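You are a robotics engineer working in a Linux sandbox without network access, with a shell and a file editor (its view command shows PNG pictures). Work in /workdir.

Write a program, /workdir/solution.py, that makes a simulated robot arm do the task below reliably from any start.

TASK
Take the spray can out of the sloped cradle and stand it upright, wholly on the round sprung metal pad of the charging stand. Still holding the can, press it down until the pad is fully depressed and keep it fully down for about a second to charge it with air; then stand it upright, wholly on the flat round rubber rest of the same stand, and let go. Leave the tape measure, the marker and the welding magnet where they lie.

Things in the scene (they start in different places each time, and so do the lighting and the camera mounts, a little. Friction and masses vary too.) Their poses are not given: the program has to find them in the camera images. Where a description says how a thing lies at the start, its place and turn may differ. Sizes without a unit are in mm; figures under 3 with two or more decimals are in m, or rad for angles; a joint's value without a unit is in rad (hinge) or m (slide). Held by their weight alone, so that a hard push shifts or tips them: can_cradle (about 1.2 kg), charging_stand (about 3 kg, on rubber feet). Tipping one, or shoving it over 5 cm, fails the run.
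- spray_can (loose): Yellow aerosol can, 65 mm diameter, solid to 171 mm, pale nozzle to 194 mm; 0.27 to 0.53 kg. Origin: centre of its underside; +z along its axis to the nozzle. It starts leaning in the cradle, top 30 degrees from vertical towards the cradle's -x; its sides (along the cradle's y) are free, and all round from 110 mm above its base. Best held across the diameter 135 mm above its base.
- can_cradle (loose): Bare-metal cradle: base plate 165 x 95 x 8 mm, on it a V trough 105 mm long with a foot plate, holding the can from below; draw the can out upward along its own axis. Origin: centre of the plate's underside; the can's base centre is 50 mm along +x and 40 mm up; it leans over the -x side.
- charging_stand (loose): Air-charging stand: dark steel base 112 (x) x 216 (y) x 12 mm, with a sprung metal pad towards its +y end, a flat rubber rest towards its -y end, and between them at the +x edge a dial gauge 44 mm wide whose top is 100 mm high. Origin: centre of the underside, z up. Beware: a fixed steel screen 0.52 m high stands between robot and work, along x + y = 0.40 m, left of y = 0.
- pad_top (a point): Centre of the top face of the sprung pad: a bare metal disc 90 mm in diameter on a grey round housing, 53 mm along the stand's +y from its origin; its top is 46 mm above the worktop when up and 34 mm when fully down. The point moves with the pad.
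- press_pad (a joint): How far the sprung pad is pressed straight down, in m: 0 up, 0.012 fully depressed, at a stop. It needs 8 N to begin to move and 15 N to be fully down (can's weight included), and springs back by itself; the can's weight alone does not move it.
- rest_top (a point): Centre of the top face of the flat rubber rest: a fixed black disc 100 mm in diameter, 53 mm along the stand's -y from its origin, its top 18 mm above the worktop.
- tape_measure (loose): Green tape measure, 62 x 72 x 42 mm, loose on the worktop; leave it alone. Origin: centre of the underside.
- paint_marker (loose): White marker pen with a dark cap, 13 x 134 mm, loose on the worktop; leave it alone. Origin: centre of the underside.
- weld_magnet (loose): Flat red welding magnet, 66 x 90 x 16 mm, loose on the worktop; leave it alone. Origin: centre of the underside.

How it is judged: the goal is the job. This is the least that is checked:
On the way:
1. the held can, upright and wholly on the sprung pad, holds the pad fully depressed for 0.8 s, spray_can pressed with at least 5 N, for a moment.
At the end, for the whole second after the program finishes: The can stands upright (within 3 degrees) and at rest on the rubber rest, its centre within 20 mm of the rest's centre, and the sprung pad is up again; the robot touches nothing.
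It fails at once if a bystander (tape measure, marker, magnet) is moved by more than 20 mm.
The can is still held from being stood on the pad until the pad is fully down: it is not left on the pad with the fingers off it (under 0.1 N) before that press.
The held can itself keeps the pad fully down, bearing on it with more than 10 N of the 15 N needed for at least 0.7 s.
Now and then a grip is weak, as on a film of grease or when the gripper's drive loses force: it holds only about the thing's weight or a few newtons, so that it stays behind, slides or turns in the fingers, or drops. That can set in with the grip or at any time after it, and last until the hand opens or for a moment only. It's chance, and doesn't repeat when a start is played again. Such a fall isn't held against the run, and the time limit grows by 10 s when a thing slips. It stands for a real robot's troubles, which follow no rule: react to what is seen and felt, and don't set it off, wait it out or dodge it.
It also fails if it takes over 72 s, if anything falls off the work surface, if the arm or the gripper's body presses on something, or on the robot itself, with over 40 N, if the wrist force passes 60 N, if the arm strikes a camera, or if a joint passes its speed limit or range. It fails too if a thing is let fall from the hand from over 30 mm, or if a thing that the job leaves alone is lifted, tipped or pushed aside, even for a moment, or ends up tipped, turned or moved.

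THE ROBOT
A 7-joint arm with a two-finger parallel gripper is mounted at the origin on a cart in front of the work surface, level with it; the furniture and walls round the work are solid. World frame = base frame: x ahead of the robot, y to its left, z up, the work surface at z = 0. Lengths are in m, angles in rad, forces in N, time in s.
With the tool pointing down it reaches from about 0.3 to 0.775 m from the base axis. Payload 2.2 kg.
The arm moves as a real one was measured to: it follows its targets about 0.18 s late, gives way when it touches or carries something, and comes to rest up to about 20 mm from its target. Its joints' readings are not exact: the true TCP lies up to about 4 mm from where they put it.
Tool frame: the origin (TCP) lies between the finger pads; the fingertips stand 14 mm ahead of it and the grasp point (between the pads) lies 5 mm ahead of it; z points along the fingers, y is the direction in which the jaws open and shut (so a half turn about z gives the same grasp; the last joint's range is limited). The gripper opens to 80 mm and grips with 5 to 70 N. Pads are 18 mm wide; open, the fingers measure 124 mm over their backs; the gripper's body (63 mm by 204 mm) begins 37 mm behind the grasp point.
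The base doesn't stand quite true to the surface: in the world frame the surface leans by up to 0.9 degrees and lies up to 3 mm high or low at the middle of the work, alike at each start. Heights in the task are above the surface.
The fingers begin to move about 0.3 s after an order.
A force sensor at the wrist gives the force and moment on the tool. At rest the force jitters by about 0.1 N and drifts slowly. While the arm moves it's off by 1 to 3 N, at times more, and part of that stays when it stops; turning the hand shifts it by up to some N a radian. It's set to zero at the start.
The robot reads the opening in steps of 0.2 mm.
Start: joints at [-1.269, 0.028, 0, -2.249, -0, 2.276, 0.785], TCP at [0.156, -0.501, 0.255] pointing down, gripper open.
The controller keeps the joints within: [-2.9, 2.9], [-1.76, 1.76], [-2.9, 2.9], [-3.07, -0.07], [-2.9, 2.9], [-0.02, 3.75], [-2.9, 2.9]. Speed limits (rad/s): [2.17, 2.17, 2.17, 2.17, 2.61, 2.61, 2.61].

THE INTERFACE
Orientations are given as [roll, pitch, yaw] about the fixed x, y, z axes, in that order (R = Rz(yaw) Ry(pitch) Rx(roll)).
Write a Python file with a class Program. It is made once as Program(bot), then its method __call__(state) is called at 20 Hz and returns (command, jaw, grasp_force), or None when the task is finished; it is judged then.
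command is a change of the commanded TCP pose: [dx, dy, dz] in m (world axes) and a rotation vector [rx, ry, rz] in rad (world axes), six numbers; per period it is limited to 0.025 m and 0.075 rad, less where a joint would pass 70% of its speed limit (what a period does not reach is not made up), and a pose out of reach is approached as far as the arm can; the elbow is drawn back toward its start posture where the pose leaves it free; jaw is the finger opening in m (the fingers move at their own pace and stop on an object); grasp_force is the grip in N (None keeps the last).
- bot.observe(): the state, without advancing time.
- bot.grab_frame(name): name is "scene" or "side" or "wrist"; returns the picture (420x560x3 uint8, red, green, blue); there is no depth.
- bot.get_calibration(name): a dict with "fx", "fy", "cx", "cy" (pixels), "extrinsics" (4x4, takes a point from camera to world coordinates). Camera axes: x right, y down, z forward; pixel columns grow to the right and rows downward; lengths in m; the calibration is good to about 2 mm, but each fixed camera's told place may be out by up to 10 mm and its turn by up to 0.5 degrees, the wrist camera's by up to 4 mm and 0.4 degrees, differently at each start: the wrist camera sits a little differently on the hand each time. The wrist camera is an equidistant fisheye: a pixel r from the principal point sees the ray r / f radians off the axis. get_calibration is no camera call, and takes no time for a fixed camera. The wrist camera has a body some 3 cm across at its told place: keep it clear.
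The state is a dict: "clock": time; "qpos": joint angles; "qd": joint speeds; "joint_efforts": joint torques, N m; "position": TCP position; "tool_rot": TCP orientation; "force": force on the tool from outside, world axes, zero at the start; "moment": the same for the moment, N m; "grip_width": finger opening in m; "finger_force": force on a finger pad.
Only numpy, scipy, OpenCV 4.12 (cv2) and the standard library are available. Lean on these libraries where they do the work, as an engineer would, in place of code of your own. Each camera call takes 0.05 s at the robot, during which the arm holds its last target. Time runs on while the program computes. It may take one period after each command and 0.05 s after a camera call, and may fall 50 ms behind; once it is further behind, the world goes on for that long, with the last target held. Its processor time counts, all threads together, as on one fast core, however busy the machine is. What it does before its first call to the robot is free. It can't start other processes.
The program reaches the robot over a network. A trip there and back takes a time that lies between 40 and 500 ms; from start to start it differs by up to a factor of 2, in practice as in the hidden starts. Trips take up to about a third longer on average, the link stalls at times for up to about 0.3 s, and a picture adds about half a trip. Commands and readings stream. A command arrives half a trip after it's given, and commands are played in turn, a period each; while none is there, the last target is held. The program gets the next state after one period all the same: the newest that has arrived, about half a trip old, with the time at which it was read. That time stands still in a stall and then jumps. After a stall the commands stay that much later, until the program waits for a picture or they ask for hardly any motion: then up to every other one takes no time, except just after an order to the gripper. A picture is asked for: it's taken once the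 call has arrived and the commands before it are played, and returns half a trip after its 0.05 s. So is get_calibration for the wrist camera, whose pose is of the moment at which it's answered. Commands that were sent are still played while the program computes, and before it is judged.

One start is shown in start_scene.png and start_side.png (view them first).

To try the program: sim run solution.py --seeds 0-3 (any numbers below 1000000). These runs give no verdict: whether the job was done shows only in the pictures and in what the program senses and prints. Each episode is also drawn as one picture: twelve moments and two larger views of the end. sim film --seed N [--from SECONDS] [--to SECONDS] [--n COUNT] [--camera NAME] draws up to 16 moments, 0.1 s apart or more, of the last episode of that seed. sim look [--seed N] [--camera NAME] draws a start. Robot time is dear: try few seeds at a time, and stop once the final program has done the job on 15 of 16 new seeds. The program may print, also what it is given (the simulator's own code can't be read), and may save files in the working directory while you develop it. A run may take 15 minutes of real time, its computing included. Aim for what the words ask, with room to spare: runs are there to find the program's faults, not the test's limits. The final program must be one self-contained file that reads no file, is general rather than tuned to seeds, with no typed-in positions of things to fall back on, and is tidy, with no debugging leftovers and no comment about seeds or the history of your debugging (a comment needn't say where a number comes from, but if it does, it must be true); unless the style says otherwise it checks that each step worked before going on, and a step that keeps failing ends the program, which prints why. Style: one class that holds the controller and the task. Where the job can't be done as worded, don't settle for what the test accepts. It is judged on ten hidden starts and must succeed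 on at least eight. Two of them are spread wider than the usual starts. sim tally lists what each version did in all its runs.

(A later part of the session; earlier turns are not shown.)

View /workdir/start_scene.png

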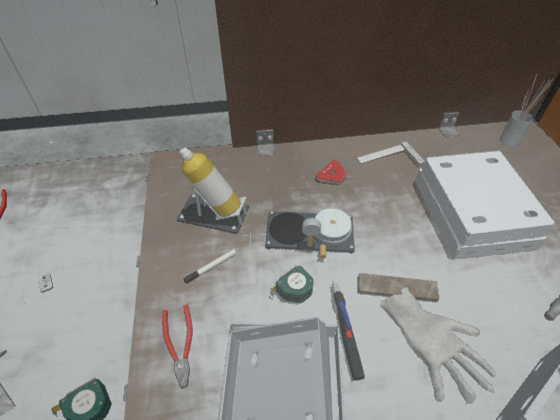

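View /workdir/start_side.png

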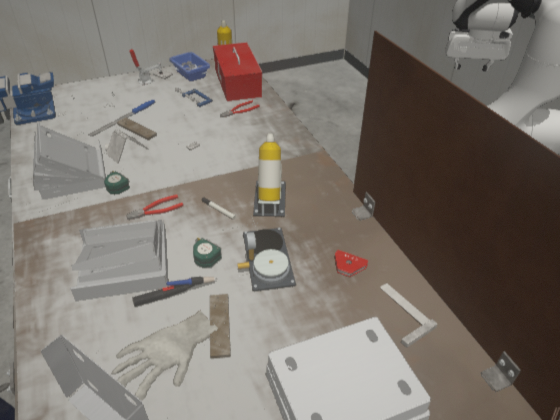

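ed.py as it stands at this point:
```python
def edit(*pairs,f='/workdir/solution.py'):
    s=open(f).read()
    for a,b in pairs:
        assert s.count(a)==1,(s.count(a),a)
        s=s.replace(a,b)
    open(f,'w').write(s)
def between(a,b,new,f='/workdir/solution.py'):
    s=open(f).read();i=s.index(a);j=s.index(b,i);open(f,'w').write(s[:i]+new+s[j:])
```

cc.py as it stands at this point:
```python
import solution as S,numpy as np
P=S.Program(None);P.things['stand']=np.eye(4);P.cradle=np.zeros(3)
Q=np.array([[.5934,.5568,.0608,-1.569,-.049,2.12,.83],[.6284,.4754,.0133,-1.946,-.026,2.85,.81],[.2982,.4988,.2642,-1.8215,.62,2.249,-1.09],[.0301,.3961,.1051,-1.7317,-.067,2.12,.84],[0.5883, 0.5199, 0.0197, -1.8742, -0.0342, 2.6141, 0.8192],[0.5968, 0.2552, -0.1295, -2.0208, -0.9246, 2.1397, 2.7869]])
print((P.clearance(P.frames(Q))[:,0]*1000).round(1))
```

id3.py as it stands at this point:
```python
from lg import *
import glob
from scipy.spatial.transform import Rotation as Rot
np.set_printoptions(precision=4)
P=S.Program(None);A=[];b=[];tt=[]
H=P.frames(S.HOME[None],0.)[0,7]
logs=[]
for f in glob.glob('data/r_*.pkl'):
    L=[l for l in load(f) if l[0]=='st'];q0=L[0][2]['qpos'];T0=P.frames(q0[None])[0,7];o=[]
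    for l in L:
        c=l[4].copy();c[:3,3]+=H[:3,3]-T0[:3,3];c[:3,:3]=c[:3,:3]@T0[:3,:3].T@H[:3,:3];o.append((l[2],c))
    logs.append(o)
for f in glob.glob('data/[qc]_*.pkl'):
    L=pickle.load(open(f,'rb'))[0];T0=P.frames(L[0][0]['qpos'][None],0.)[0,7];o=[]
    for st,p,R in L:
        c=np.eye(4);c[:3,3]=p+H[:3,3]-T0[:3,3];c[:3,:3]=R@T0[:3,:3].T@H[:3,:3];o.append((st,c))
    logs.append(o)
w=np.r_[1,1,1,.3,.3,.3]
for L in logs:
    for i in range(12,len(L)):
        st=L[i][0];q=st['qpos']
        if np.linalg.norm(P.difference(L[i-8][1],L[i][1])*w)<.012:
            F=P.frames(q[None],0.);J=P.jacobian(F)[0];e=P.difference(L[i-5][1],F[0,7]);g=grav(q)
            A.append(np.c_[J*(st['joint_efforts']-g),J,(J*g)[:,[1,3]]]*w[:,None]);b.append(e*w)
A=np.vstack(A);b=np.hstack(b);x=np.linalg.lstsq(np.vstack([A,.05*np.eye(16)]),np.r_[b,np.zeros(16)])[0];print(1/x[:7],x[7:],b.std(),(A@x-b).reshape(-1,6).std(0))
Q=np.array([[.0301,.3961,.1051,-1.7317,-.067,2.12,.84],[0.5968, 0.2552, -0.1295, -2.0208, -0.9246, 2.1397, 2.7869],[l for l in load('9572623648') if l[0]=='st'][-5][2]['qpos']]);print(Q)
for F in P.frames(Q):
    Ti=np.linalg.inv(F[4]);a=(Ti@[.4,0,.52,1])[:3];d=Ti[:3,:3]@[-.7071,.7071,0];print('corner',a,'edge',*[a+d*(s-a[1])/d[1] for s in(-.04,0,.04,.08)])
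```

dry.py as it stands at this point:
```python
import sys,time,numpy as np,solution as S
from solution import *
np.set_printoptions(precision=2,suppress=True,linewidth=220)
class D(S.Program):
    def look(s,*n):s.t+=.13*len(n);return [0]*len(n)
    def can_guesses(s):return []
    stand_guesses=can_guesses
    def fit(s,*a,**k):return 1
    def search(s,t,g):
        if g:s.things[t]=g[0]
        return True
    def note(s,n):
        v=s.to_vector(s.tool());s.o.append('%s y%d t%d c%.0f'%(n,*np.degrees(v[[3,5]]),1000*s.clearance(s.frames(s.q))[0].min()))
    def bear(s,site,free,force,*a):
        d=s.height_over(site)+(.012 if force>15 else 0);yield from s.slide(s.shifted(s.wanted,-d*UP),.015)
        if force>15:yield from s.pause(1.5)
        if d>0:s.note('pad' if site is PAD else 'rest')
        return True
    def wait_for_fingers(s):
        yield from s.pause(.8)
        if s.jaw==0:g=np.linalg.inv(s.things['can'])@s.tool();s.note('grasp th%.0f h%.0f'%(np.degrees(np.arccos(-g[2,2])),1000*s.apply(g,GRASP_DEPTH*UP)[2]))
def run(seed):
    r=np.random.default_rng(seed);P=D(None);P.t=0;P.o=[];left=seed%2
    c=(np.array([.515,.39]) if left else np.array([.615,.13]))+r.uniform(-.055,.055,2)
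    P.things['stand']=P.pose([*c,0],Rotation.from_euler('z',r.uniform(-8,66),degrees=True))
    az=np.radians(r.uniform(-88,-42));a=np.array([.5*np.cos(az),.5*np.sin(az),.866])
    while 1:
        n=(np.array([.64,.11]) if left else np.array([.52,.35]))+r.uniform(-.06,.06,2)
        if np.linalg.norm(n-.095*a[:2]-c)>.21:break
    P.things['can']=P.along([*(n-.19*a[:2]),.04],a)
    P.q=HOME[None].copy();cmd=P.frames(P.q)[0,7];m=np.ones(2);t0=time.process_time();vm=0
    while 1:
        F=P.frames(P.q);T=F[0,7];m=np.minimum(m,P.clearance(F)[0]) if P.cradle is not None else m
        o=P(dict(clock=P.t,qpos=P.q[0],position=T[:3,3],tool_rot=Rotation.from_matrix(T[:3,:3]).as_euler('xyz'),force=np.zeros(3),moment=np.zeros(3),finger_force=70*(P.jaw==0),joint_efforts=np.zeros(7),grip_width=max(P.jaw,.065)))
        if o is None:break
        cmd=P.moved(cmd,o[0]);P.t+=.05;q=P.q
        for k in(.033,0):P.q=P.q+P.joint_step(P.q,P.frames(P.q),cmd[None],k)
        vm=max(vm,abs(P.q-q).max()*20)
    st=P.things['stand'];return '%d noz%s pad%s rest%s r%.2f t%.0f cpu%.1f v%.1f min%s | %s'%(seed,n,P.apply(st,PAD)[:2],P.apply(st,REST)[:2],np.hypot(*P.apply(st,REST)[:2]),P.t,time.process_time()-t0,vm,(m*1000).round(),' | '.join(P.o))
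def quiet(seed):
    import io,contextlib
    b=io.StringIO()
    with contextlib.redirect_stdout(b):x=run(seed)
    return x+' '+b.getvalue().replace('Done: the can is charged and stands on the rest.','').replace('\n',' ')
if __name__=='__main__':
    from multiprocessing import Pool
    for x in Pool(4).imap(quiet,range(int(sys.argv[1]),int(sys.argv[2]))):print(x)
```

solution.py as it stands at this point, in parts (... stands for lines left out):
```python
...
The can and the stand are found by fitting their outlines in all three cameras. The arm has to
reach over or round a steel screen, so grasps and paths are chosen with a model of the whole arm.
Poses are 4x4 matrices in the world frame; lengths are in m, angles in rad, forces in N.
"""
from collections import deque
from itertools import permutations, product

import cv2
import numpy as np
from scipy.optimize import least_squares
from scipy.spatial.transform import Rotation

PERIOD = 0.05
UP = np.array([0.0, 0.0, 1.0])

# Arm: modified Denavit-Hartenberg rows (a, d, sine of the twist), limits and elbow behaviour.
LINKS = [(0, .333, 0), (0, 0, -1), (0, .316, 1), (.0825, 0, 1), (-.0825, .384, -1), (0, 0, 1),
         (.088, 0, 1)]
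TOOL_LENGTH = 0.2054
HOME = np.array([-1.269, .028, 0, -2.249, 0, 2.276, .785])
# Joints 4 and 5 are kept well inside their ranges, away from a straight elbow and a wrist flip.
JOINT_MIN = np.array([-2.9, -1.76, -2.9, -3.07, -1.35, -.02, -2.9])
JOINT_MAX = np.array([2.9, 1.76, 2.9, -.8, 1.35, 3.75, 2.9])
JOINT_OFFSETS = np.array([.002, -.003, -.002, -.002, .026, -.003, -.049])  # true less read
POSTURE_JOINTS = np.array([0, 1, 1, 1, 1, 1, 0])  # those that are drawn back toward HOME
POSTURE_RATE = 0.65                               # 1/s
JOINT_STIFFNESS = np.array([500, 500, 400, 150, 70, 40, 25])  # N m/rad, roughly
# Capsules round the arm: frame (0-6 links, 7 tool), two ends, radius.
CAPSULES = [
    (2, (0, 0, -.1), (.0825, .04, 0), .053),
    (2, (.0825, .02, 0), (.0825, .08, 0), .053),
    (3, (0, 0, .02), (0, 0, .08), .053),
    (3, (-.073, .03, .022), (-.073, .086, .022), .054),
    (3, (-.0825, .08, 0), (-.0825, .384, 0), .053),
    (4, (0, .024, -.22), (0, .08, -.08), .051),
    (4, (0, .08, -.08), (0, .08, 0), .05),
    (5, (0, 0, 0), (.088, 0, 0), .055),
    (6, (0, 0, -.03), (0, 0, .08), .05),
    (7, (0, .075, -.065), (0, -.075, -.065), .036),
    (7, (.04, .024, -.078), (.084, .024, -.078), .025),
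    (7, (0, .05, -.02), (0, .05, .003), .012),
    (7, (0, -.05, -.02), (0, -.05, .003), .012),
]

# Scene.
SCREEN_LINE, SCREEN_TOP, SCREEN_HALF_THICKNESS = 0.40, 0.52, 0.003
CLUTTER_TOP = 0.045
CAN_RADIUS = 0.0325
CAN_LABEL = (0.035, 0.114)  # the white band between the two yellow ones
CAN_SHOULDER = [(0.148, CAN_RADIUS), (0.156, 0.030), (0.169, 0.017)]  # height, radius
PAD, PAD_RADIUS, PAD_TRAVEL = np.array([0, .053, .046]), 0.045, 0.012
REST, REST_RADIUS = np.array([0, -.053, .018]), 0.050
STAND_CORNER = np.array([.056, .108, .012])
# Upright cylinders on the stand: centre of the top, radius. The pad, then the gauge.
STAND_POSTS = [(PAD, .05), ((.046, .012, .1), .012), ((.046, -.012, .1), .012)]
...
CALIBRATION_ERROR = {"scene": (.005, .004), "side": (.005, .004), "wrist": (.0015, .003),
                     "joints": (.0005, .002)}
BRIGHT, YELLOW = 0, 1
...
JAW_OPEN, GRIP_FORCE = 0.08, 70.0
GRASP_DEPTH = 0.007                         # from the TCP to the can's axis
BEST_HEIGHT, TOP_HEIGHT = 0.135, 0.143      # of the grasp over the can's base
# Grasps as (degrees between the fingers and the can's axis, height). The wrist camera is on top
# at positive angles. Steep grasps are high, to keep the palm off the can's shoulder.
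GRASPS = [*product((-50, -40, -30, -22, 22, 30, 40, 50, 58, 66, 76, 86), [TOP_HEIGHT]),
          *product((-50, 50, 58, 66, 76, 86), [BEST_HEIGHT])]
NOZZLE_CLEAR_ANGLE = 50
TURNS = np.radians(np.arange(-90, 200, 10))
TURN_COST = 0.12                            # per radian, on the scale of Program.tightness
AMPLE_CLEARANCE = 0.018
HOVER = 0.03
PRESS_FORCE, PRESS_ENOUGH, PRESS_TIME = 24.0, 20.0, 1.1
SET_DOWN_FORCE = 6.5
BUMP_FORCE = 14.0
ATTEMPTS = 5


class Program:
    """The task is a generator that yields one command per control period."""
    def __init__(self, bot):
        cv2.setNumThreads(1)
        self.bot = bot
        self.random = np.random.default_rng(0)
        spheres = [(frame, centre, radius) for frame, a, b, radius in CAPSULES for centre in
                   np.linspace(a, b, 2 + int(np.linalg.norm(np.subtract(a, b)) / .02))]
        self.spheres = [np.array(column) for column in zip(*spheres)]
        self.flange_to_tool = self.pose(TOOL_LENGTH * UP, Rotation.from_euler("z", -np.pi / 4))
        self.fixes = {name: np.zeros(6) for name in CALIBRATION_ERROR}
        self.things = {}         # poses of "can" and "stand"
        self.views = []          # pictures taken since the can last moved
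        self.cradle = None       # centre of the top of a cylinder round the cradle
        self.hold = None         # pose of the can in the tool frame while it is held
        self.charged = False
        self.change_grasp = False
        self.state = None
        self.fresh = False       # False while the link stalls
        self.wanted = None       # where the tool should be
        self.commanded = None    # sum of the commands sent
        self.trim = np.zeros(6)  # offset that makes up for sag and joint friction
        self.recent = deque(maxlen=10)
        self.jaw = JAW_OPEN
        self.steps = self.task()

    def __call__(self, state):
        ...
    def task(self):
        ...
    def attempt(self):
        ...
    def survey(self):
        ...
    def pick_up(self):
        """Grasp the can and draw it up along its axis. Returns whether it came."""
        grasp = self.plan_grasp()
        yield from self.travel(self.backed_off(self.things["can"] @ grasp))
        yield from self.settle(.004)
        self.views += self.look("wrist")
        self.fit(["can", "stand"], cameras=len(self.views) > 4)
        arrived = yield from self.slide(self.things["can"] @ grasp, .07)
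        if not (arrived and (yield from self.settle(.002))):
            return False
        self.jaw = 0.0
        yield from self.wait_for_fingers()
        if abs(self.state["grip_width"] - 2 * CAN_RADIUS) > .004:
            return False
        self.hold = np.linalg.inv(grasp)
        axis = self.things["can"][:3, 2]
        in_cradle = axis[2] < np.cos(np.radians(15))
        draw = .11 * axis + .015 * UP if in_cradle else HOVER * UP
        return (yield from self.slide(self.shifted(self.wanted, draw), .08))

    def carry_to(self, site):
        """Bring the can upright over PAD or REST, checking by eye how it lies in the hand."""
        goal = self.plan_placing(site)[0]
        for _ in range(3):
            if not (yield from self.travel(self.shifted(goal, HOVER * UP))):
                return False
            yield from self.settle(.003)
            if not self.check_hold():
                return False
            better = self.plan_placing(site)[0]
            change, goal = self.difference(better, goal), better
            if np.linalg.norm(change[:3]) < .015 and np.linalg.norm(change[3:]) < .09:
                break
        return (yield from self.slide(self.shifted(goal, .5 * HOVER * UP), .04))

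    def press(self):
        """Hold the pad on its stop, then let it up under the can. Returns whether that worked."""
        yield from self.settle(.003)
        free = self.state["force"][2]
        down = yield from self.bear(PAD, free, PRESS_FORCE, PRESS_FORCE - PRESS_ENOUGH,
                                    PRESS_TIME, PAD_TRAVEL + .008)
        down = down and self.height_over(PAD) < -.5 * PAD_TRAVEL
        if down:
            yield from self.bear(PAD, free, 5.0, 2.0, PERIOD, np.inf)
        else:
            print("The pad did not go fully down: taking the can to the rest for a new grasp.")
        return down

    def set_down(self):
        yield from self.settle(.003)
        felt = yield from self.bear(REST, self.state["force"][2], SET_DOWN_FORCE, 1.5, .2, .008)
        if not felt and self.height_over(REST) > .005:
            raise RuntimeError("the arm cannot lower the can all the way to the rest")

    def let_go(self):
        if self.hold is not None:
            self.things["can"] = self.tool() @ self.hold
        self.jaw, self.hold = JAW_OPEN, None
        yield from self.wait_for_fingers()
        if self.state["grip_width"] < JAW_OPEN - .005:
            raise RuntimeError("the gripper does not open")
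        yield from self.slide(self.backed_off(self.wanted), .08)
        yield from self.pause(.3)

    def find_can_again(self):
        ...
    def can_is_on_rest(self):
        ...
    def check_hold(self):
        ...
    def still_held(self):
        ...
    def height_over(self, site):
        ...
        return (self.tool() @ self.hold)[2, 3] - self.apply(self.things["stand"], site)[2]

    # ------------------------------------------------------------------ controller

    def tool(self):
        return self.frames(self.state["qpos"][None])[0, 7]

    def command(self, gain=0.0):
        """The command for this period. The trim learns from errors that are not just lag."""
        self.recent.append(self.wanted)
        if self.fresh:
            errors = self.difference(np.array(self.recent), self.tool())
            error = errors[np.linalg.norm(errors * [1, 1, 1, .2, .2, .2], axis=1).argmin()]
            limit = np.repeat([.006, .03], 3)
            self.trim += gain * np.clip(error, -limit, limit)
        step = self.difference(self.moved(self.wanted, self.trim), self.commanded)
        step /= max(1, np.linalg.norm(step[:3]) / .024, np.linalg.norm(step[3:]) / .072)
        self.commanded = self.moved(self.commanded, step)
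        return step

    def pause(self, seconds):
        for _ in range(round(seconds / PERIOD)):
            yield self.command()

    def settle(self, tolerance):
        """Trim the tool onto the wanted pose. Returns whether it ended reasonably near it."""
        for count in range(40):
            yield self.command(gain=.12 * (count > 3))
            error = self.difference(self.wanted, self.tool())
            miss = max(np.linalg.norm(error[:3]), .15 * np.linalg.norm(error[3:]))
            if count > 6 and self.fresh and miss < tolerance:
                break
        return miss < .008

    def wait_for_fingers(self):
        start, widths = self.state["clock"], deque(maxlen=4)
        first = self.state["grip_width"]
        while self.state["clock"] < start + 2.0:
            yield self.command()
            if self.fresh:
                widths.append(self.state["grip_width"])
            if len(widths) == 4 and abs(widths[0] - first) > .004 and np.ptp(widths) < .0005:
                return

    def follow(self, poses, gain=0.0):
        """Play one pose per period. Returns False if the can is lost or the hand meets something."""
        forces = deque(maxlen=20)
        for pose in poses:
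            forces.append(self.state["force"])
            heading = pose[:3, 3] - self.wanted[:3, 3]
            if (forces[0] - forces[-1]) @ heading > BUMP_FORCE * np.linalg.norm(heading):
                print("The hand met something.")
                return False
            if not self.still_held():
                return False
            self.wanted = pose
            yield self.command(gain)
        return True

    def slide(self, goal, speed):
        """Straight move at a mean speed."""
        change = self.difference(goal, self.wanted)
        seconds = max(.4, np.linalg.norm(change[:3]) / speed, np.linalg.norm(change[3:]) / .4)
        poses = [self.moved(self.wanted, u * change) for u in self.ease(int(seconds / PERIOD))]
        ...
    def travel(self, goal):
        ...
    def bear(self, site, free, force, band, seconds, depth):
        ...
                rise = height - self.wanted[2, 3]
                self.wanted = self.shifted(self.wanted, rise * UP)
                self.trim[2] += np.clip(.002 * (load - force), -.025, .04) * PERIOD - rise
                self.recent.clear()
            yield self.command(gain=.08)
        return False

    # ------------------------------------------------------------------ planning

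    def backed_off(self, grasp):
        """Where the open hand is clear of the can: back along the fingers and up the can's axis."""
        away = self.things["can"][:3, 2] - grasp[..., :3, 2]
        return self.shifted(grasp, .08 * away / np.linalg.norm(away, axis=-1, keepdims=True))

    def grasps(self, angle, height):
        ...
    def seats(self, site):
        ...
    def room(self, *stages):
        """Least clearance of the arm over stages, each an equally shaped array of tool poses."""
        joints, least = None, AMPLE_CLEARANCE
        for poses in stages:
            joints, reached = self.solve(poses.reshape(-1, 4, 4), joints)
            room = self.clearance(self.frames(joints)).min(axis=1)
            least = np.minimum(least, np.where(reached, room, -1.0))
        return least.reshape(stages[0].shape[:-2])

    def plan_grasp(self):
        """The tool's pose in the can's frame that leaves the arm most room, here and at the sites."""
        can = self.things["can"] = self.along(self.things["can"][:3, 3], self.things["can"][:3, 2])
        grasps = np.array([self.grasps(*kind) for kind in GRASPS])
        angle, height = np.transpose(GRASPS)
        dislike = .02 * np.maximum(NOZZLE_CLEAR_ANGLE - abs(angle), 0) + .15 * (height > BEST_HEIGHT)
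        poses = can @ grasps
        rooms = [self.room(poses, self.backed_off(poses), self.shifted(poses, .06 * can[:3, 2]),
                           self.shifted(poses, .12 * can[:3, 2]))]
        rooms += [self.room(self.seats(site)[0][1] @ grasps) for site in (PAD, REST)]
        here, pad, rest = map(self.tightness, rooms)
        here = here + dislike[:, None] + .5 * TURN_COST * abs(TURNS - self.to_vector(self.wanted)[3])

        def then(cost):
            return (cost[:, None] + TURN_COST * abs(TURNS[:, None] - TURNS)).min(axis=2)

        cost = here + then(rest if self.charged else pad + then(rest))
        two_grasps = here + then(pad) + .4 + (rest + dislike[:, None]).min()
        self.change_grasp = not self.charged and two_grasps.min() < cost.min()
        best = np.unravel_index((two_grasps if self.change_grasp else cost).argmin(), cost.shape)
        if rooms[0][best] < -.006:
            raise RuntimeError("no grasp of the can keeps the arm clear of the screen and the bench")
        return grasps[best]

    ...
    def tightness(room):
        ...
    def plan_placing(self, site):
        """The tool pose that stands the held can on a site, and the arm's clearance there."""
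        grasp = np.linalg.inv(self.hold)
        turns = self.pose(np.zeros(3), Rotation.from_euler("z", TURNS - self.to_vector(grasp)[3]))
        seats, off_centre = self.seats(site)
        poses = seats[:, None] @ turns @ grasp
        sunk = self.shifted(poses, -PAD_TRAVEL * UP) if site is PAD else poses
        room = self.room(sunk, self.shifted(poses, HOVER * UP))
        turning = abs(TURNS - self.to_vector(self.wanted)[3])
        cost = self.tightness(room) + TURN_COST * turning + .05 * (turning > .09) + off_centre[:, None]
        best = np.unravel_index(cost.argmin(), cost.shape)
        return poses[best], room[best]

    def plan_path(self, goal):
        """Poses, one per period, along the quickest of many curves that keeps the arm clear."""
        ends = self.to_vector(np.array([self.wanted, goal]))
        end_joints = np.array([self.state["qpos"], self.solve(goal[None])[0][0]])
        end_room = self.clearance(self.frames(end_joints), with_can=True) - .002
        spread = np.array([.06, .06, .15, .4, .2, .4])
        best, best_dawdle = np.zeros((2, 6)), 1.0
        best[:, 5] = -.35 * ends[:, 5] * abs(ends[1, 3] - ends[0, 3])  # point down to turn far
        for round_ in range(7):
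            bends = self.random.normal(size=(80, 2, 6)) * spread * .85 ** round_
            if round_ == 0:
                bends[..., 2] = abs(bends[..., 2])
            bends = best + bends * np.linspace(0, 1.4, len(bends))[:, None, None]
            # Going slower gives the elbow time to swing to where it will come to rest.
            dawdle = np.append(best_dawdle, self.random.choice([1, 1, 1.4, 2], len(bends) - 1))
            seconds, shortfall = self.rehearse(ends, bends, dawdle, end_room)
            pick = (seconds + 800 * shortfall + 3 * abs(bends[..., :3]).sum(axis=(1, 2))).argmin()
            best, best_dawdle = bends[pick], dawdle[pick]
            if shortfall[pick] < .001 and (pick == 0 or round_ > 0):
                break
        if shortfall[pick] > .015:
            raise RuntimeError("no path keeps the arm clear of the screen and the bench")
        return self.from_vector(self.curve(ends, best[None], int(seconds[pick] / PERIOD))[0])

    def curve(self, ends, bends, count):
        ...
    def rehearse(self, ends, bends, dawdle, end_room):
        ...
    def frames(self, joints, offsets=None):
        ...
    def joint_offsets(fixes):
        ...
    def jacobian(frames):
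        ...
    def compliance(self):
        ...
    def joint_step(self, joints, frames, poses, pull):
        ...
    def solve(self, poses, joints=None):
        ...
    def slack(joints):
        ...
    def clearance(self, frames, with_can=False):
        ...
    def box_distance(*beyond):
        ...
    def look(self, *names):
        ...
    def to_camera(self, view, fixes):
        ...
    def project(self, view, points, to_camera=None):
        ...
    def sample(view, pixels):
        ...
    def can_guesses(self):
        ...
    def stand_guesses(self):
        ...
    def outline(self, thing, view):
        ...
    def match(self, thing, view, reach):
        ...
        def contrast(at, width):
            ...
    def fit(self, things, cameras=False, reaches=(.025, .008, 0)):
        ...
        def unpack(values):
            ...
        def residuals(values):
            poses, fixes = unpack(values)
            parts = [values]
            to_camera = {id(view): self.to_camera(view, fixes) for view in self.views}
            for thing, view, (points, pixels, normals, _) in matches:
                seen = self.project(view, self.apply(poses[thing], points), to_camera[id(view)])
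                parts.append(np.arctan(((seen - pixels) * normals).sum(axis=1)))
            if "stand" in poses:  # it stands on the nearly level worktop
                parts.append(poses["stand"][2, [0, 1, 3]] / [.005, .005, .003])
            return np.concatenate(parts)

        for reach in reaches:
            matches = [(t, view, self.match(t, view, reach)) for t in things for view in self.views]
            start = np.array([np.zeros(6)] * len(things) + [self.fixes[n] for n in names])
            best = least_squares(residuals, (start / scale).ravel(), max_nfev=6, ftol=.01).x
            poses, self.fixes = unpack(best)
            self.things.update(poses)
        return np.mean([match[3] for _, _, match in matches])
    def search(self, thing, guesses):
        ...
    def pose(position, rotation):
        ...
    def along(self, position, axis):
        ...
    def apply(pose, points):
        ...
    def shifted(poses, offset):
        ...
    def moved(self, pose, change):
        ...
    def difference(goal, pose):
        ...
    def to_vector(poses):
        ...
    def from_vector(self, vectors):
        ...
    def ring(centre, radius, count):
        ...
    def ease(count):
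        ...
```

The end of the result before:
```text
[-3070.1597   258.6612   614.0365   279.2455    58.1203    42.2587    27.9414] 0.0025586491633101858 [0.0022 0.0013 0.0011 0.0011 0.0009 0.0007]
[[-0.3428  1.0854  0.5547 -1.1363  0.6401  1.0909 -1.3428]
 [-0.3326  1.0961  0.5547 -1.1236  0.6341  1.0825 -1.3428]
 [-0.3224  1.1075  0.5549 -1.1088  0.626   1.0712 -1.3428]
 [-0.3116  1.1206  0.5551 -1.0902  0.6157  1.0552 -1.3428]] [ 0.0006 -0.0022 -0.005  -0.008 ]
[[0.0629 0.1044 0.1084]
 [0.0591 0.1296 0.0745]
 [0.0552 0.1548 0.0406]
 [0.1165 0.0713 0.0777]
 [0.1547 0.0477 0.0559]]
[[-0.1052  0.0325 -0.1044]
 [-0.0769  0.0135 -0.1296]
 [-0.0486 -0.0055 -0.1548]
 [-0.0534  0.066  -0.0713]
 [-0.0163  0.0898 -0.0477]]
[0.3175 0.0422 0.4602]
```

```bash
cd /workdir; python3 - <<'E'
s=open('id3.py').read();s=s[:s.index('for L in logs:')]+'''
import cv2
L=max(logs[:2],key=len);q=S.HOME[None].copy();QC=[]
for st,c in L:
    for k in(.033,0):q=q+P.joint_step(q,P.frames(q,0.),c[None],k)
    QC.append(q[0])
QC=np.array(QC);Q=np.array([l[0]['qpos'] for l in L]);T=np.array([l[0]['joint_efforts']-grav(l[0]['qpos']) for l in L])
n=min(len(L),620);im=np.full((7*180,n*3,3),255,np.uint8)
for j in range(7):
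    for y,col in[(0*Q[5:,j],(200,200,200)),((QC[:-5,j]-Q[5:,j])*2500,(0,0,255)),(np.clip(np.gradient(Q[5:,j])*15000,-40,40),(0,160,0)),(T[5:,j]*[10,10,10,10,30,30,60][j],(255,0,0))]:
        cv2.polylines(im,[np.c_[np.arange(len(y))*3,j*180+90-np.clip(y,-89,89)].astype(np.int32)],False,col)
for i in range(0,n,40):cv2.putText(im,'%.0f'%L[i+5][0]['clock'],(i*3,12),0,.5,0)
cv2.imwrite('m.png',im)
'''
exec(s)
E
```

View /workdir/m.png

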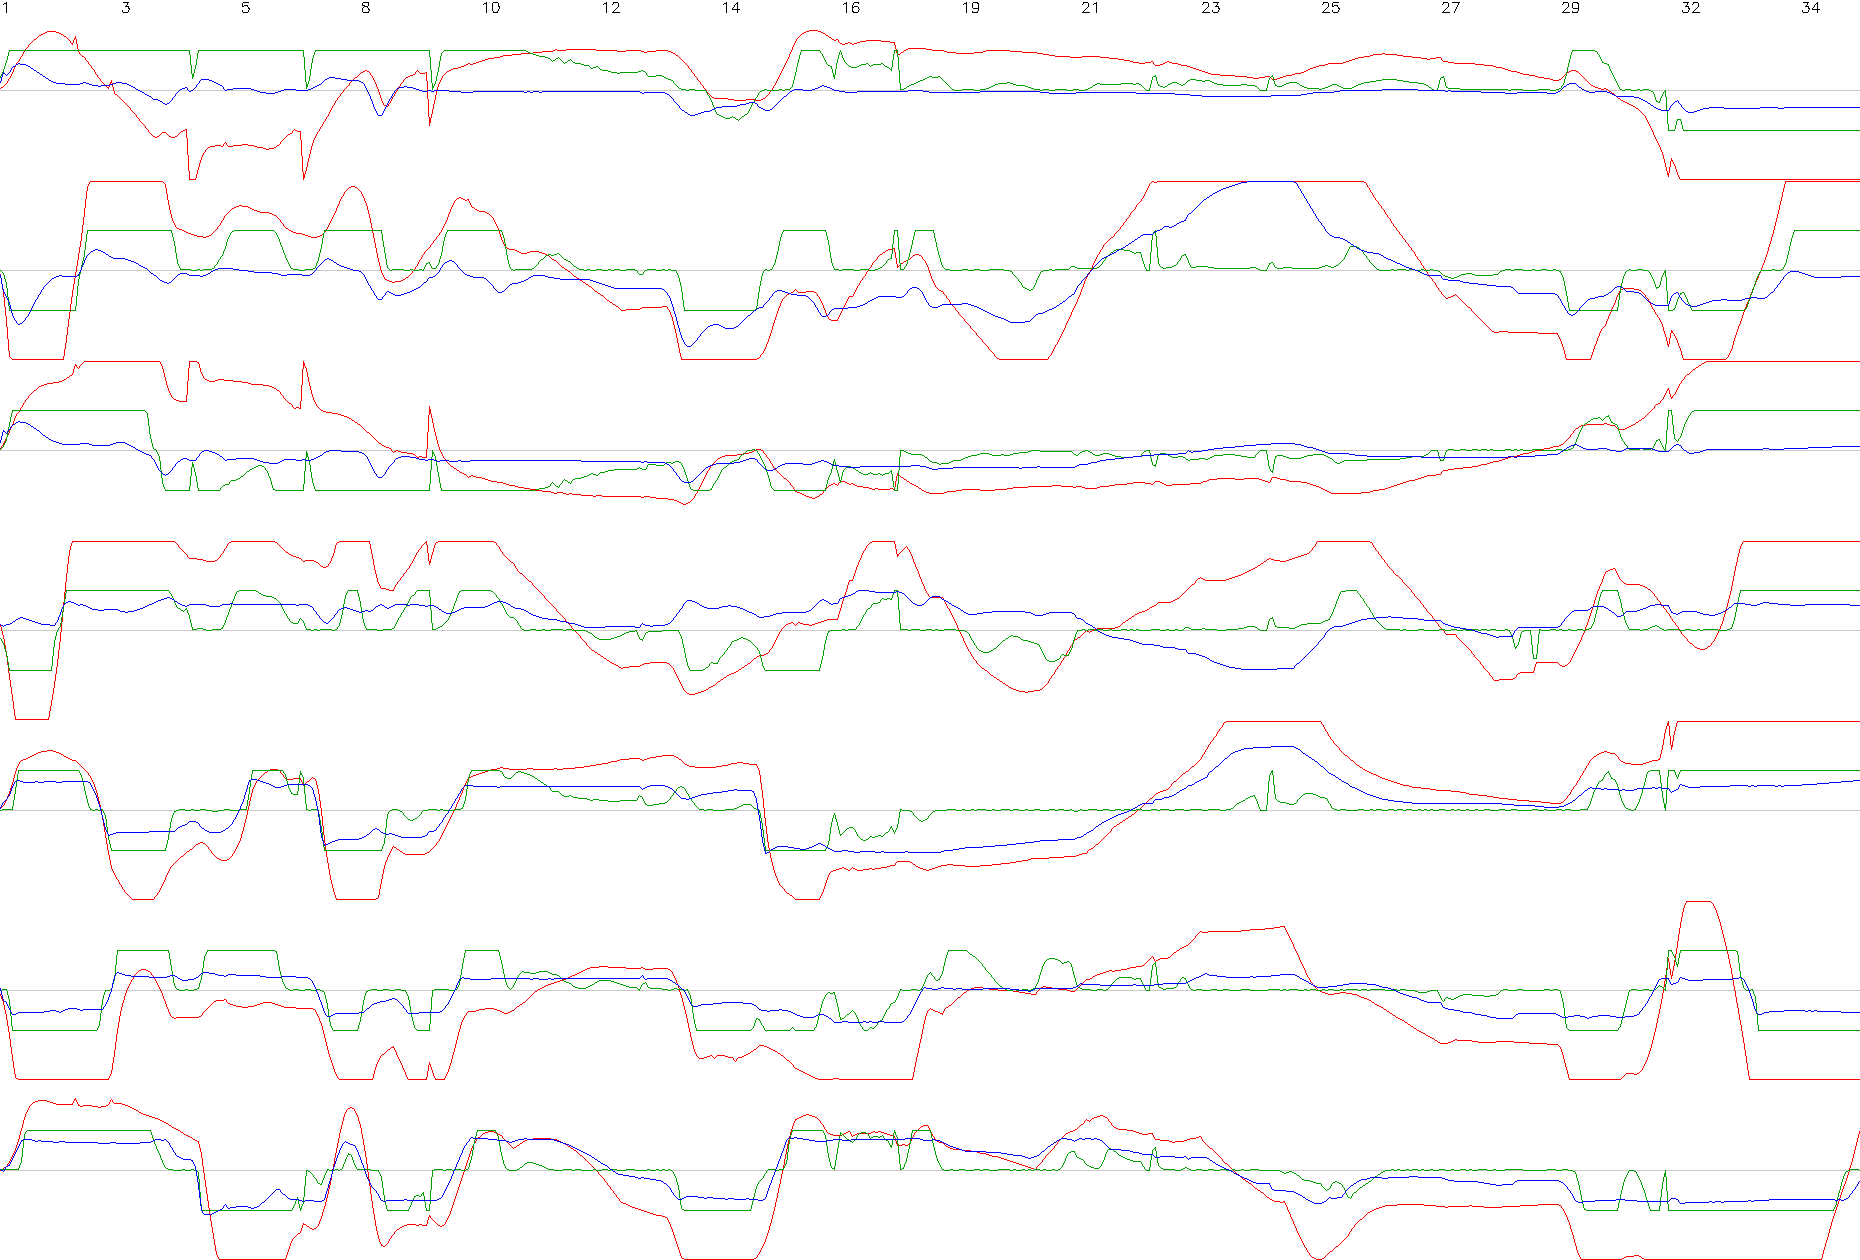

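```bash
cd /workdir; python3 - <<'E'
s=open('id3.py').read();s=s[:s.index('for L in logs:')]+'''
from scipy.optimize import least_squares
Js=[];Ts=[];Es=[];V=[];G=[]
for L in logs:
    for i in range(12,len(L)):
        st=L[i][0];q=st['qpos']
        if np.linalg.norm(P.difference(L[i-8][1],L[i][1])*w)<.006:
            F=P.frames(q[None],0.);Js.append(P.jacobian(F)[0]);Ts.append(st['joint_efforts']-grav(q));Es.append(P.difference(L[i-4][1],F[0,7]));V.append(st['qd'])
J,T,E,V=map(np.array,(Js,Ts,Es,V))
def f(x):
    K=np.diag(x[:7])+J.transpose(0,2,1)*np.repeat(x[7:9],3)@J
    return (((J@np.linalg.solve(K,(T-x[9:])[...,None]))[...,0]-E)*w).ravel()
x0=np.r_[40,30,50,25,35,25,10,400,15,np.zeros(7)];print(f(x0).std())
r=least_squares(f,x0,loss='soft_l1',f_scale=.001);print(r.x,r.fun.reshape(-1,6).std(0))
for j in range(7):print(j,np.percentile(T[V[:,j]>.008,j],[25,50,75]),np.percentile(T[V[:,j]<-.008,j],[25,50,75]))
'''
exec(s)
E
```

```text
0.0012272730562389255
[123.2114  41.9606 150.6507  21.8633  43.2105  21.4339   9.7298 327.8964  14.642    0.2067  -0.1006  -0.8979   0.4461   0.0629  -0.012    0.0184] [0.0008 0.001  0.001  0.0015 0.0008 0.0007]
0 [-0.1757  0.0112  0.1828] [-1.513  -1.3016 -1.2615]
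1 [-1.1049 -0.6854 -0.238 ] [-3.5116 -2.8288 -1.5533]
2 [0.6325 1.2223 1.2624] [-1.0676 -0.9389 -0.7147]
3 [2.4952 2.5443 2.5759] [0.2949 0.6963 1.7714]
4 [0.7834 0.7891 0.9315] [-0.6324 -0.623  -0.615 ]
5 [0.3036 0.3705 0.3917] [-0.8453 -0.6892 -0.6677]
6 [0.4773 0.4966 0.5053] [-0.5075 -0.5039 -0.4924]
```

```bash
cd /workdir; python3 - <<'E'
from ed import *
edit(
('JOINT_STIFFNESS = np.array([500, 500, 400, 150, 70, 40, 25])  # N m/rad, roughly\n','''# The arm follows its target as if on springs in the joints and at the tool, against friction.
JOINT_SPRINGS = np.diag([40, 30, 50, 25, 35, 25, 10])
TOOL_SPRINGS = np.diag([400, 400, 400, 15, 15, 15])
TORQUE_BIAS = np.array([-.65, -1.7, .15, 1.47, .09, -.15, 0])
FRICTION = np.array([.65, 1.1, 1.1, 1.07, .71, .53, .5])
LAG = 0.3
'''),
('''    (3, (-.0825, .08, 0), (-.0825, .384, 0), .053),''','''    (3, (-.0825, .08, 0), (-.0825, .145, 0), .059),
    (3, (-.0825, .145, 0), (-.0825, .384, 0), .054),'''),
('CAN_LABEL =','CAN_WEIGHT = 4.0  # nominal\nCAN_LABEL ='),
('np.arange(-90, 200, 10)','np.arange(-90, 196, 7.5)'),('(turning > .09)','(turning > .07)'),
('''        self.trim = np.zeros(6)  # offset that makes up for sag and joint friction
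''','''        self.support = 0.0       # force with which the stand bears on the held can
        self.lead = np.zeros(6)  # offset of the target that carries friction and loads
        self.trim = np.zeros(6)  # further offset, learnt from the errors that remain
        self.touches = []        # joint angles, and the model's clearance, where the arm was blocked
'''),
('away = self.things["can"][:3, 2] -','away = .5 * self.things["can"][:3, 2] -'),
('''            self.things.update(poses)
''','''            if "can" in poses:  # its turn about its own axis cannot be seen
                poses["can"] = self.along(poses["can"][:3, 3], poses["can"][:3, 2])
            self.things.update(poses)
'''),
('''        can = self.things["can"] = self.along(self.things["can"][:3, 3], self.things["can"][:3, 2])''','''        can = self.things["can"]'''),
('''            least = np.minimum(least, np.where''','''            for touch, excess in self.touches:
                room -= (excess + .002) * np.exp(-((joints - touch)[:, :5] ** 2).sum(axis=1) / .15)
            least = np.minimum(least, np.where'''),
('''        yield from self.settle(.004)
        self.views += self.look("wrist")
        self.fit(["can", "stand"], cameras=len(self.views) > 4)
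        arrived = yield from self.slide(self.things["can"] @ grasp, .07)
''','''        yield from self.wait_for_elbow(self.things["can"] @ grasp)
        self.views += self.look("wrist")
        self.fit(["can", "stand"], cameras=len(self.views) > 4, reaches=(.012, 0))
        arrived = yield from self.slide(self.things["can"] @ grasp, .06)
'''),
('''            yield from self.settle(.003)
            if not self.check_hold''','''            yield from self.wait_for_elbow(goal)
            if not self.check_hold'''),
('''end_room = self.clearance(self.frames(end_joints), with_can=True) - .002''','''end_room = np.minimum(self.clearance(self.frames(end_joints), with_can=True) - .003, .011)'''),
('if shortfall[pick] < .001 and (pick == 0 or round_ > 0):','if shortfall[pick] < .001 and seconds[pick] < 2.5 + .5 * round_:'),
('''        self.jaw, self.hold = JAW_OPEN, None
''','''        self.jaw, self.hold, self.support = JAW_OPEN, None, 0.0
'''),
)
between('    def press(self)','    def let_go','''    def press(self):
        """Hold the pad on its stop, then let it up under the can. Returns whether that worked."""
        yield from self.settle(.002)
        standing = self.shifted(self.wanted, -self.height_over(PAD) * UP)
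        down = yield from self.bear(PAD, PRESS_FORCE, PRESS_TIME, PAD_TRAVEL + .008)
        down = down and self.height_over(PAD) < -.3 * PAD_TRAVEL
        if down:
            standing[2, 3] = self.tool()[2, 3] + PAD_TRAVEL
        else:
            print("The pad did not go fully down: taking the can to the rest for a new grasp.")
        yield from self.slide(standing, .015, support=CAN_WEIGHT + 1)
        return down

    def set_down(self):
        yield from self.settle(.002)
        felt = yield from self.bear(REST, SET_DOWN_FORCE, .1, .008)
        if not felt and self.height_over(REST) > .005:
            raise RuntimeError("the arm cannot lower the can all the way to the rest")

''')
between('    def command(self','    def pause','''    def command(self, gain=0.0):
        """The command for this period: the wanted pose, plus the lead and the trim."""
        joints = self.state["qpos"][None]
        frames = self.frames(joints)
        self.recent.append(self.wanted)
        if self.fresh:  # measured from the nearest recent pose, so that lag is not taken for error
            errors = self.difference(np.array(self.recent), frames[0, 7])
            error = errors[np.linalg.norm(errors * [1, 1, 1, .2, .2, .2], axis=1).argmin()]
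            limit = np.repeat([.004, .02], 3)
            self.trim = np.clip(self.trim + gain * np.clip(error, -limit, limit), -3 * limit, 3 * limit)
        jacobian = self.jacobian(frames)[0]
        to_go = self.joint_step(joints, frames, self.wanted[None], POSTURE_RATE * LAG)[0]
        torque = TORQUE_BIAS + .8 * FRICTION * np.clip(to_go / .003, -1, 1)
        if self.hold is not None:
            torque = torque + jacobian[2] * (CAN_WEIGHT - self.support)
        springs = JOINT_SPRINGS + jacobian.T @ TOOL_SPRINGS @ jacobian
        self.lead += .4 * (jacobian @ np.linalg.solve(springs, torque) - self.lead)
        step = self.difference(self.moved(self.wanted, self.lead + self.trim), self.commanded)
        step /= max(1, np.linalg.norm(step[:3]) / .024, np.linalg.norm(step[3:]) / .072)
        self.commanded = self.moved(self.commanded, step)
        return step

''')
between('    def settle(self','    def wait_for_fingers','''    def settle(self, tolerance):
        """Trim the tool onto the wanted pose. Returns False if something blocks it."""
        misses = []
        while len(misses) < 26:
            yield self.command(gain=.1 * (len(misses) > 5))
            if not self.fresh:
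                continue
            error = self.difference(self.wanted, self.tool())
            misses.append(max(np.linalg.norm(error[:3]), .15 * np.linalg.norm(error[3:])))
            stuck = len(misses) > 10 and misses[-1] > max(.009, misses[-6] - .001)
            if stuck or (len(misses) > 5 and misses[-1] < tolerance):
                break
        if misses[-1] > .006:
            self.note_block()
        return misses[-1] <= .006

    def note_block(self):
        """If the screen may be what stopped the arm, have later plans avoid this posture."""
        room = self.clearance(self.frames(self.state["qpos"][None]))[0, 0]
        if room < .012:
            self.touches.append((self.state["qpos"], max(room, 0)))

    def wait_for_elbow(self, goal):
        """Come to rest, and let the elbow swing until a nearby goal is clear of the screen."""
        at_rest = self.clearance(self.frames(self.solve(goal[None])[0]))[0, 0]
        yield from self.pause(.3)
        for _ in range(20):
            yield from self.pause(.2)
            joints = self.state["qpos"][None]
            for pull in (POSTURE_RATE * 1.0, 0, 0):
                joints = joints + self.joint_step(joints, self.frames(joints), goal[None], pull)
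            if self.clearance(self.frames(joints))[0, 0] > min(at_rest - .0015, .008):
                return

''')
between('    def follow(self','    # ------------------------------------------------------------------ planning','''    def follow(self, poses, gain=0.0, support=0.0):
        """Play one pose per period. Returns False if the can is lost or the hand meets something."""
        forces = deque(maxlen=20)
        for pose, self.support in zip(poses, np.linspace(self.support, support, len(poses))):
            forces.append(self.state["force"])
            heading = pose[:3, 3] - self.wanted[:3, 3]
            resisted = (forces[0] - forces[-1]) @ heading > BUMP_FORCE * np.linalg.norm(heading)
            if resisted and not support:
                print("The hand met something.")
                return False
            if not self.still_held():
                return False
            self.wanted = pose
            yield self.command(gain)
        return True

    def slide(self, goal, speed, support=0.0):
        """Straight move at a mean speed, at whose end the stand bears `support` on the can."""
        change = self.difference(goal, self.wanted)
        seconds = max(.4, np.linalg.norm(change[:3]) / speed, np.linalg.norm(change[3:]) / .4)
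        poses = [self.moved(self.wanted, u * change) for u in self.ease(int(seconds / PERIOD))]
        return (yield from self.follow(poses, .04, support))

    def travel(self, goal):
        return (yield from self.follow(self.plan_path(goal)))

    def bear(self, site, force, seconds, depth):
        """Lower the can until it has borne on the site with at least `force` for `seconds`.

        Returns False if the can seems to sink more than `depth` into the site, which means that it
        slides in the fingers, or if the arm is stopped by something other than the can.
        """
        free, since = self.state["force"][2], self.state["clock"]
        deadline, speed = since + 8, .02
        while self.state["clock"] < deadline:
            if self.fresh:
                load = self.state["force"][2] - free
                if load < force:
                    since = self.state["clock"]
                elif self.state["clock"] - since >= seconds:
                    self.wanted = self.shifted(self.wanted, (self.tool() - self.wanted)[2, 3] * UP)
                    self.support = min(load, force)
                    return True
                if self.height_over(site) < -depth or not self.still_held():
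                    return False
                if (self.tool() - self.wanted)[2, 3] > .017 + .001 * max(load, 0):
                    self.note_block()
                    return False
                self.support += .4 * (.7 * np.clip(load, 0, force) - self.support)
                speed = np.clip(.003 * (1.1 * force + 2 - load), -.02, .02)
            self.wanted = self.shifted(self.wanted, -speed * PERIOD * self.fresh * UP)
            self.recent.clear()
            yield self.command(gain=np.array([.05, .05, 0, .05, .05, .05]))
        return False

''')
edit(('PRESS_FORCE, PRESS_ENOUGH, PRESS_TIME = 24.0, 20.0, 1.1','PRESS_FORCE, PRESS_TIME = 19.0, 1.1'),('SET_DOWN_FORCE = 6.5','SET_DOWN_FORCE = 4.5'))
E
cat > dry.py <<'E'
import sys,time,numpy as np,solution as S
from solution import *
np.set_printoptions(precision=2,suppress=True,linewidth=220)
VERB=False
class D(S.Program):
    def look(s,*n):s.idle=3*len(n);return [0]*len(n)
    def can_guesses(s):return []
    stand_guesses=can_guesses
    def fit(s,*a,**k):return 1
    def search(s,t,g):
        if g:s.things[t]=s.along(g[0][:3,3],g[0][:3,2])
        return True
    def note(s,n):
        v=s.to_vector(s.tool());s.o.append('%s y%d c%.0f'%(n,np.degrees(v[3]),1000*s.clearance(s.frames(s.q[None]))[0,0]))
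    def bear(s,site,*a):
        s.lat=0;t=s.t;r=yield from S.Program.bear(s,site,*a);s.note(('pad' if site is PAD else 'rest')+('' if r else ' FAIL')+' %.1fs e%.1f'%(s.t-t,s.lat*1000));return r
    def wait_for_fingers(s):
        yield from s.pause(.8)
        if s.jaw==0:g=np.linalg.inv(s.things['can'])@s.tool();s.note('grasp %.0f e%.1f'%(np.degrees(s.to_vector(g)[5]),1000*np.linalg.norm((s.tool()-s.wanted)[:3,3])))
def run(seed):
    r=np.random.default_rng(seed);P=D(None);P.t=0;P.o=[];left=seed%2;P.idle=0;P.lat=0
    c=(np.array([.515,.39]) if left else np.array([.615,.14]))+r.uniform(-.055,.055,2)
    P.things['stand']=st=P.pose([*c,0],Rotation.from_euler('z',r.uniform(-8,66),degrees=True))
    az=np.radians(r.uniform(-88,-42));a=np.array([.5*np.cos(az),.5*np.sin(az),.866])
    while 1:
        n=(np.array([.64,.12]) if left else np.array([.51,.35]))+r.uniform(-.06,.06,2)
        if np.linalg.norm(n-.095*a[:2]-c)>.21:break
    P.things['can']=P.along([*(n-.19*a[:2]),.04],a);W=r.uniform(2.7,5.2)
    q=HOME.copy();qc=HOME[None].copy();v=np.zeros(7);cmd=P.frames(qc)[0,7];m=np.ones(2);vm=0;f=np.zeros(3);hist=[(q,f)]*2;Q=[qc[0]]*3;anchor=None;cpu=0;M=np.diag([1.2,1.8,1,.9,.1,.1,.08]);dt=.0125
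    while 1:
        P.q=q;F=P.frames(q[None]);m=np.minimum(m,P.clearance(F)[0]) if P.cradle is not None else m
        if P.idle:P.idle-=1
        else:
            t0=time.process_time();o=P(dict(clock=P.t,qpos=hist[-2][0],force=hist[-2][1],finger_force=70*(P.jaw==0),grip_width=max(P.jaw,.065)));cpu+=max(0,time.process_time()-t0-.05)
            if o is None:break
            cmd=P.moved(cmd,o[0])
            for k in(.033,0):qc=qc+P.joint_step(qc,P.frames(qc),cmd[None],k)
        P.t+=.05;Q.append(qc[0])
        J=P.jacobian(F)[0];K=JOINT_SPRINGS+J.T@TOOL_SPRINGS@J*.92;B=np.diag([4,6,5,5,3,2,1])+J.T*np.repeat([37,2],3)@J;A=M/dt+B+K*dt;q0=q
        for _ in range(4):
            f=np.zeros(3)
            if P.hold is not None:
                b=(F[0,7]@P.hold)[:3,3]+J[:3]@(q-q0);N=0
                for site in(PAD,REST):
                    p=P.apply(st,site);d=p[2]-b[2]
                    if np.hypot(*(b-p)[:2])<.04 and d>0:N=min(8000*d,8+583*d)+8000*max(0,d-.012) if site is PAD else 8000*d
                if N==0 or anchor is None:anchor=b[:2].copy()
                t=1500*(anchor-b[:2]);t*=min(1,.2*N/(np.linalg.norm(t)+1e-9));anchor=b[:2]+t/1500;f=np.r_[t,N-W]
            rhs=M@v/dt+K@(Q[-2]-q)+J[:3].T@f-TORQUE_BIAS
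            for it in range(6):
                for j in range(7):
                    x=rhs[j]-A[j]@v+A[j,j]*v[j];v[j]=np.sign(x)*max(abs(x)-FRICTION[j],0)/A[j,j]
            q=q+v*dt
        hist.append((q,f));vm=max(vm,abs(v).max());e=P.difference(F[0,7],P.wanted);P.lat=max(P.lat,np.hypot(*e[:2]))
        if VERB and round(P.t*20)%3==0 and np.linalg.norm(e[:3])<.025:print('%.2f'%P.t,e[:3]*1000,np.degrees(e[3:]),f,P.trim[:3]*1000,F[0,7,2,3].round(4))
    return '%d noz%s pad%s rest%s t%.0f+%.1f v%.1f min%s | %s'%(seed,n,P.apply(st,PAD)[:2],P.apply(st,REST)[:2],P.t,cpu,vm,(m*1000).round(),' | '.join(P.o))
def quiet(seed):
    import io,contextlib,re
    b=io.StringIO()
    with contextlib.redirect_stdout(b):x=run(seed)
    return x+' '+re.sub('(Done|Changing).*','',b.getvalue()).replace('\n',' ')
if __name__=='__main__':
    from multiprocessing import Pool
    if len(sys.argv)==2:VERB=True;print(run(int(sys.argv[1])))
    else:
      for x in Pool(4).imap(quiet,range(int(sys.argv[1]),int(sys.argv[2]))):print(x)
E
export OMP_NUM_THREADS=1 OPENBLAS_NUM_THREADS=1; sed -i 's/2.7869\]\])/2.7869],[0.344,0.4417,-0.0252,-1.8223,-0.2597,2.0884,-0.7479]])/' cc.py; python3 cc.py; python3 dry.py 0 32
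```

```text
[ 1.4  0.2 -1.8 -2.8  1.5 -3.5  0.1]
0 noz[0.55 0.4 ] pad[0.63 0.17] rest[0.63 0.06] t37+0.9 v1.2 min[-0. 10.] | grasp 30 e1.4 y123 c6 | pad 3.5s e1.2 y120 c-0 | grasp -76 e2.0 y112 c18 | rest 1.4s e1.9 y112 c48   
1 noz[0.62 0.11] pad[0.51 0.49] rest[0.52 0.39] t30+0.7 v1.4 min[ 5. 10.] | grasp -30 e1.7 y115 c5 | pad 3.5s e2.0 y14 c6 | rest 1.4s e1.0 y-37 c9  
2 noz[0.52 0.38] pad[0.55 0.15] rest[0.63 0.09] t35+0.9 v1.2 min[ 4. 13.] | grasp 50 e1.2 y116 c13 | pad 3.5s e1.1 y97 c4 | rest 1.4s e1.3 y-67 c11  
3 noz[0.59 0.11] pad[0.43 0.39] rest[0.51 0.33] t33+1.1 v1.2 min[11. 16.] | grasp 40 e1.3 y-53 c21 | pad 3.6s e0.7 y104 c13 | rest 1.4s e0.6 y119 c11  
4 noz[0.52 0.34] pad[0.62 0.16] rest[0.71 0.12] t34+0.7 v1.3 min[ 1. 20.] | grasp 40 e1.1 y97 c11 | pad 3.6s e1.5 y119 c1 | grasp -86 e1.3 y97 c38 | rest 1.4s e1.5 y97 c27   
5 noz[0.59 0.11] pad[0.52 0.47] rest[0.58 0.38] t34+0.8 v1.3 min[ 2. 18.] | grasp -30 e0.8 y111 c5 | pad 3.6s e1.7 y0 c9 | rest 1.4s e1.7 y-7 c2  
6 noz[0.57 0.37] pad[0.6  0.17] rest[0.64 0.07] t37+0.7 v1.2 min[ 3. 12.] | grasp 40 e1.0 y131 c6 | pad 3.5s e1.2 y112 c3 | grasp -86 e2.2 y112 c30 | rest 1.4s e1.6 y112 c44   
7 noz[0.62 0.16] pad[0.49 0.47] rest[0.57 0.4 ] t40+1.0 v1.4 min[ 4. 16.] | grasp -40 e0.7 y111 c6 | pad 3.6s e1.2 y-30 c9 | grasp -22 e1.3 y-22 c17 | rest 1.5s e1.1 y0 c5   
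8 noz[0.5  0.33] pad[0.58 0.24] rest[0.61 0.14] t32+0.6 v1.2 min[-2.  1.] | grasp 50 e0.6 y120 c11 | pad 3.5s e1.6 y135 c1 | grasp 30 e0.6 y112 c12 | rest 1.5s e0.7 y104 c-2   
9 noz[0.58 0.11] pad[0.52 0.41] rest[0.59 0.32] t30+0.7 v1.4 min[-0. 13.] | grasp -40 e1.4 y114 c20 | pad 3.6s e1.3 y-30 c11 | rest 1.4s e1.4 y-30 c0  
10 noz[0.51 0.31] pad[0.62 0.14] rest[0.71 0.08] t33+0.7 v1.2 min[-1. 20.] | grasp 40 e1.3 y97 c10 | pad 3.5s e0.9 y112 c-0 | grasp -76 e1.3 y105 c38 | rest 1.3s e2.2 y97 c35   
11 noz[0.59 0.08] pad[0.44 0.43] rest[0.51 0.35] t31+0.8 v1.2 min[ 9. 13.] | grasp 40 e0.7 y-76 c39 | pad 3.4s e1.4 y127 c12 | rest 1.4s e1.0 y127 c9  
12 noz[0.56 0.39] pad[0.58 0.24] rest[0.59 0.14] t35+0.6 v1.2 min[-1.  9.] | grasp 40 e2.2 y138 c4 | pad 3.5s e1.6 y127 c6 | grasp 30 e1.2 y112 c12 | rest 1.4s e0.8 y97 c-1   
13 noz[0.59 0.17] pad[0.51 0.46] rest[0.6 0.4] t37+0.8 v1.4 min[-3. 19.] | grasp 50 e0.3 y98 c2 | pad 3.5s e1.8 y172 c7 | grasp -22 e0.9 y-7 c14 | rest 1.4s e1.8 y29 c-2   
14 noz[0.53 0.36] pad[0.61 0.16] rest[0.69 0.09] t34+0.7 v1.3 min[ 1. 16.] | grasp 40 e0.4 y121 c15 | pad 3.5s e1.6 y120 c1 | grasp -86 e1.3 y105 c41 | rest 1.3s e1.7 y104 c30   
15 noz[0.65 0.08] pad[0.52 0.48] rest[0.55 0.37] t30+0.6 v1.4 min[ 3. 13.] | grasp -40 e0.3 y84 c37 | pad 3.5s e1.6 y-8 c6 | rest 1.4s e1.7 y-22 c3  
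16 noz[0.52 0.29] pad[0.62 0.19] rest[0.62 0.08] t36+0.9 v1.2 min[-3. 12.] | grasp 50 e0.5 y105 c11 | pad 3.5s e2.0 y135 c-2 | grasp -86 e2.3 y112 c22 | rest 1.3s e2.5 y112 c51   
17 noz[0.67 0.06] pad[0.52 0.4 ] rest[0.58 0.31] t30+0.6 v1.4 min[ 3. 15.] | grasp -30 e1.5 y99 c38 | pad 3.6s e1.1 y-37 c14 | rest 1.4s e1.6 y-37 c3  
18 noz[0.57 0.36] pad[0.59 0.22] rest[0.62 0.11] t40+1.0 v1.2 min[ 5. 11.] | grasp 40 e1.2 y123 c6 | pad 3.5s e1.3 y120 c6 | grasp -86 e1.5 y119 c13 | rest 1.4s e1.7 y119 c26   
19 noz[0.62 0.15] pad[0.49 0.49] rest[0.52 0.39] t36+1.2 v1.2 min[ 8. 12.] | grasp 40 e0.3 y-69 c9 | pad 3.4s e1.7 y164 c9 | rest 1.4s e1.3 y142 c8  
20 noz[0.5 0.3] pad[0.59 0.19] rest[0.59 0.08] t36+1.0 v1.2 min[ 2. 15.] | grasp 50 e0.4 y99 c14 | pad 3.6s e1.2 y119 c2 | grasp -86 e1.7 y120 c20 | rest 1.4s e1.2 y120 c46   
21 noz[0.63 0.07] pad[0.51 0.44] rest[0.58 0.36] t38+0.5 v1.4 min[ 1. 16.] | grasp -22 e0.8 y103 c10 | pad 3.6s e1.7 y119 c7 | rest 1.4s e1.6 y-15 c1  
22 noz[0.51 0.41] pad[0.6  0.16] rest[0.6  0.05] t33+0.8 v1.2 min[-0. 19.] | grasp 50 e0.7 y126 c16 | pad 3.5s e1.5 y120 c-0 | rest 1.5s e1.2 y-52 c15  
23 noz[0.66 0.16] pad[0.53 0.46] rest[0.54 0.35] t6+0.8 v1.2 min[  8. 193.] |  Giving up: no path keeps the arm clear of the screen and the bench 
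24 noz[0.52 0.36] pad[0.57 0.17] rest[0.63 0.09] t35+0.8 v1.2 min[ 1. 12.] | grasp 50 e0.7 y119 c12 | pad 3.5s e1.0 y112 c1 | rest 1.4s e1.3 y-67 c9  
25 noz[0.58 0.08] pad[0.47 0.39] rest[0.49 0.28] t31+0.8 v1.2 min[ 5. 13.] | grasp 50 e2.3 y-61 c43 | pad 3.4s e1.9 y127 c9 | rest 1.4s e0.9 y104 c5  
26 noz[0.55 0.36] pad[0.62 0.16] rest[0.61 0.06] t34+0.7 v1.2 min[ 1. 20.] | grasp 40 e1.2 y126 c10 | pad 3.5s e1.5 y120 c1 | grasp -76 e1.2 y112 c25 | rest 1.4s e1.7 y112 c55   
27 noz[0.69 0.15] pad[0.54 0.42] rest[0.54 0.32] t36+1.1 v1.2 min[ 7. 16.] | grasp 40 e0.8 y-81 c13 | pad 3.6s e1.7 y156 c9 | rest 1.4s e1.4 y127 c7  
28 noz[0.46 0.33] pad[0.61 0.22] rest[0.69 0.15] t36+0.9 v1.3 min[ 0. 19.] | grasp 50 e0.5 y90 c15 | pad 3.5s e1.4 y134 c1 | grasp -86 e1.1 y112 c18 | rest 1.3s e1.2 y97 c29   
29 noz[0.6  0.06] pad[0.44 0.44] rest[0.49 0.34] t31+0.8 v1.2 min[10. 14.] | grasp 40 e2.0 y-61 c42 | pad 3.5s e1.2 y126 c12 | rest 1.4s e1.0 y119 c10  
30 noz[0.54 0.39] pad[0.59 0.19] rest[0.58 0.08] t34+0.7 v1.2 min[ 5. 15.] | grasp 40 e1.0 y132 c10 | pad 3.6s e1.3 y112 c5 | grasp -86 e1.1 y112 c29 | rest 1.4s e1.5 y112 c65   
31 noz[0.66 0.06] pad[0.52 0.38] rest[0.59 0.3 ] t29+0.6 v1.3 min[ 3. 14.] | grasp -30 e1.7 y99 c37 | pad 3.6s e1.0 y-45 c15 | rest 1.4s e1.3 y-37 c4
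```

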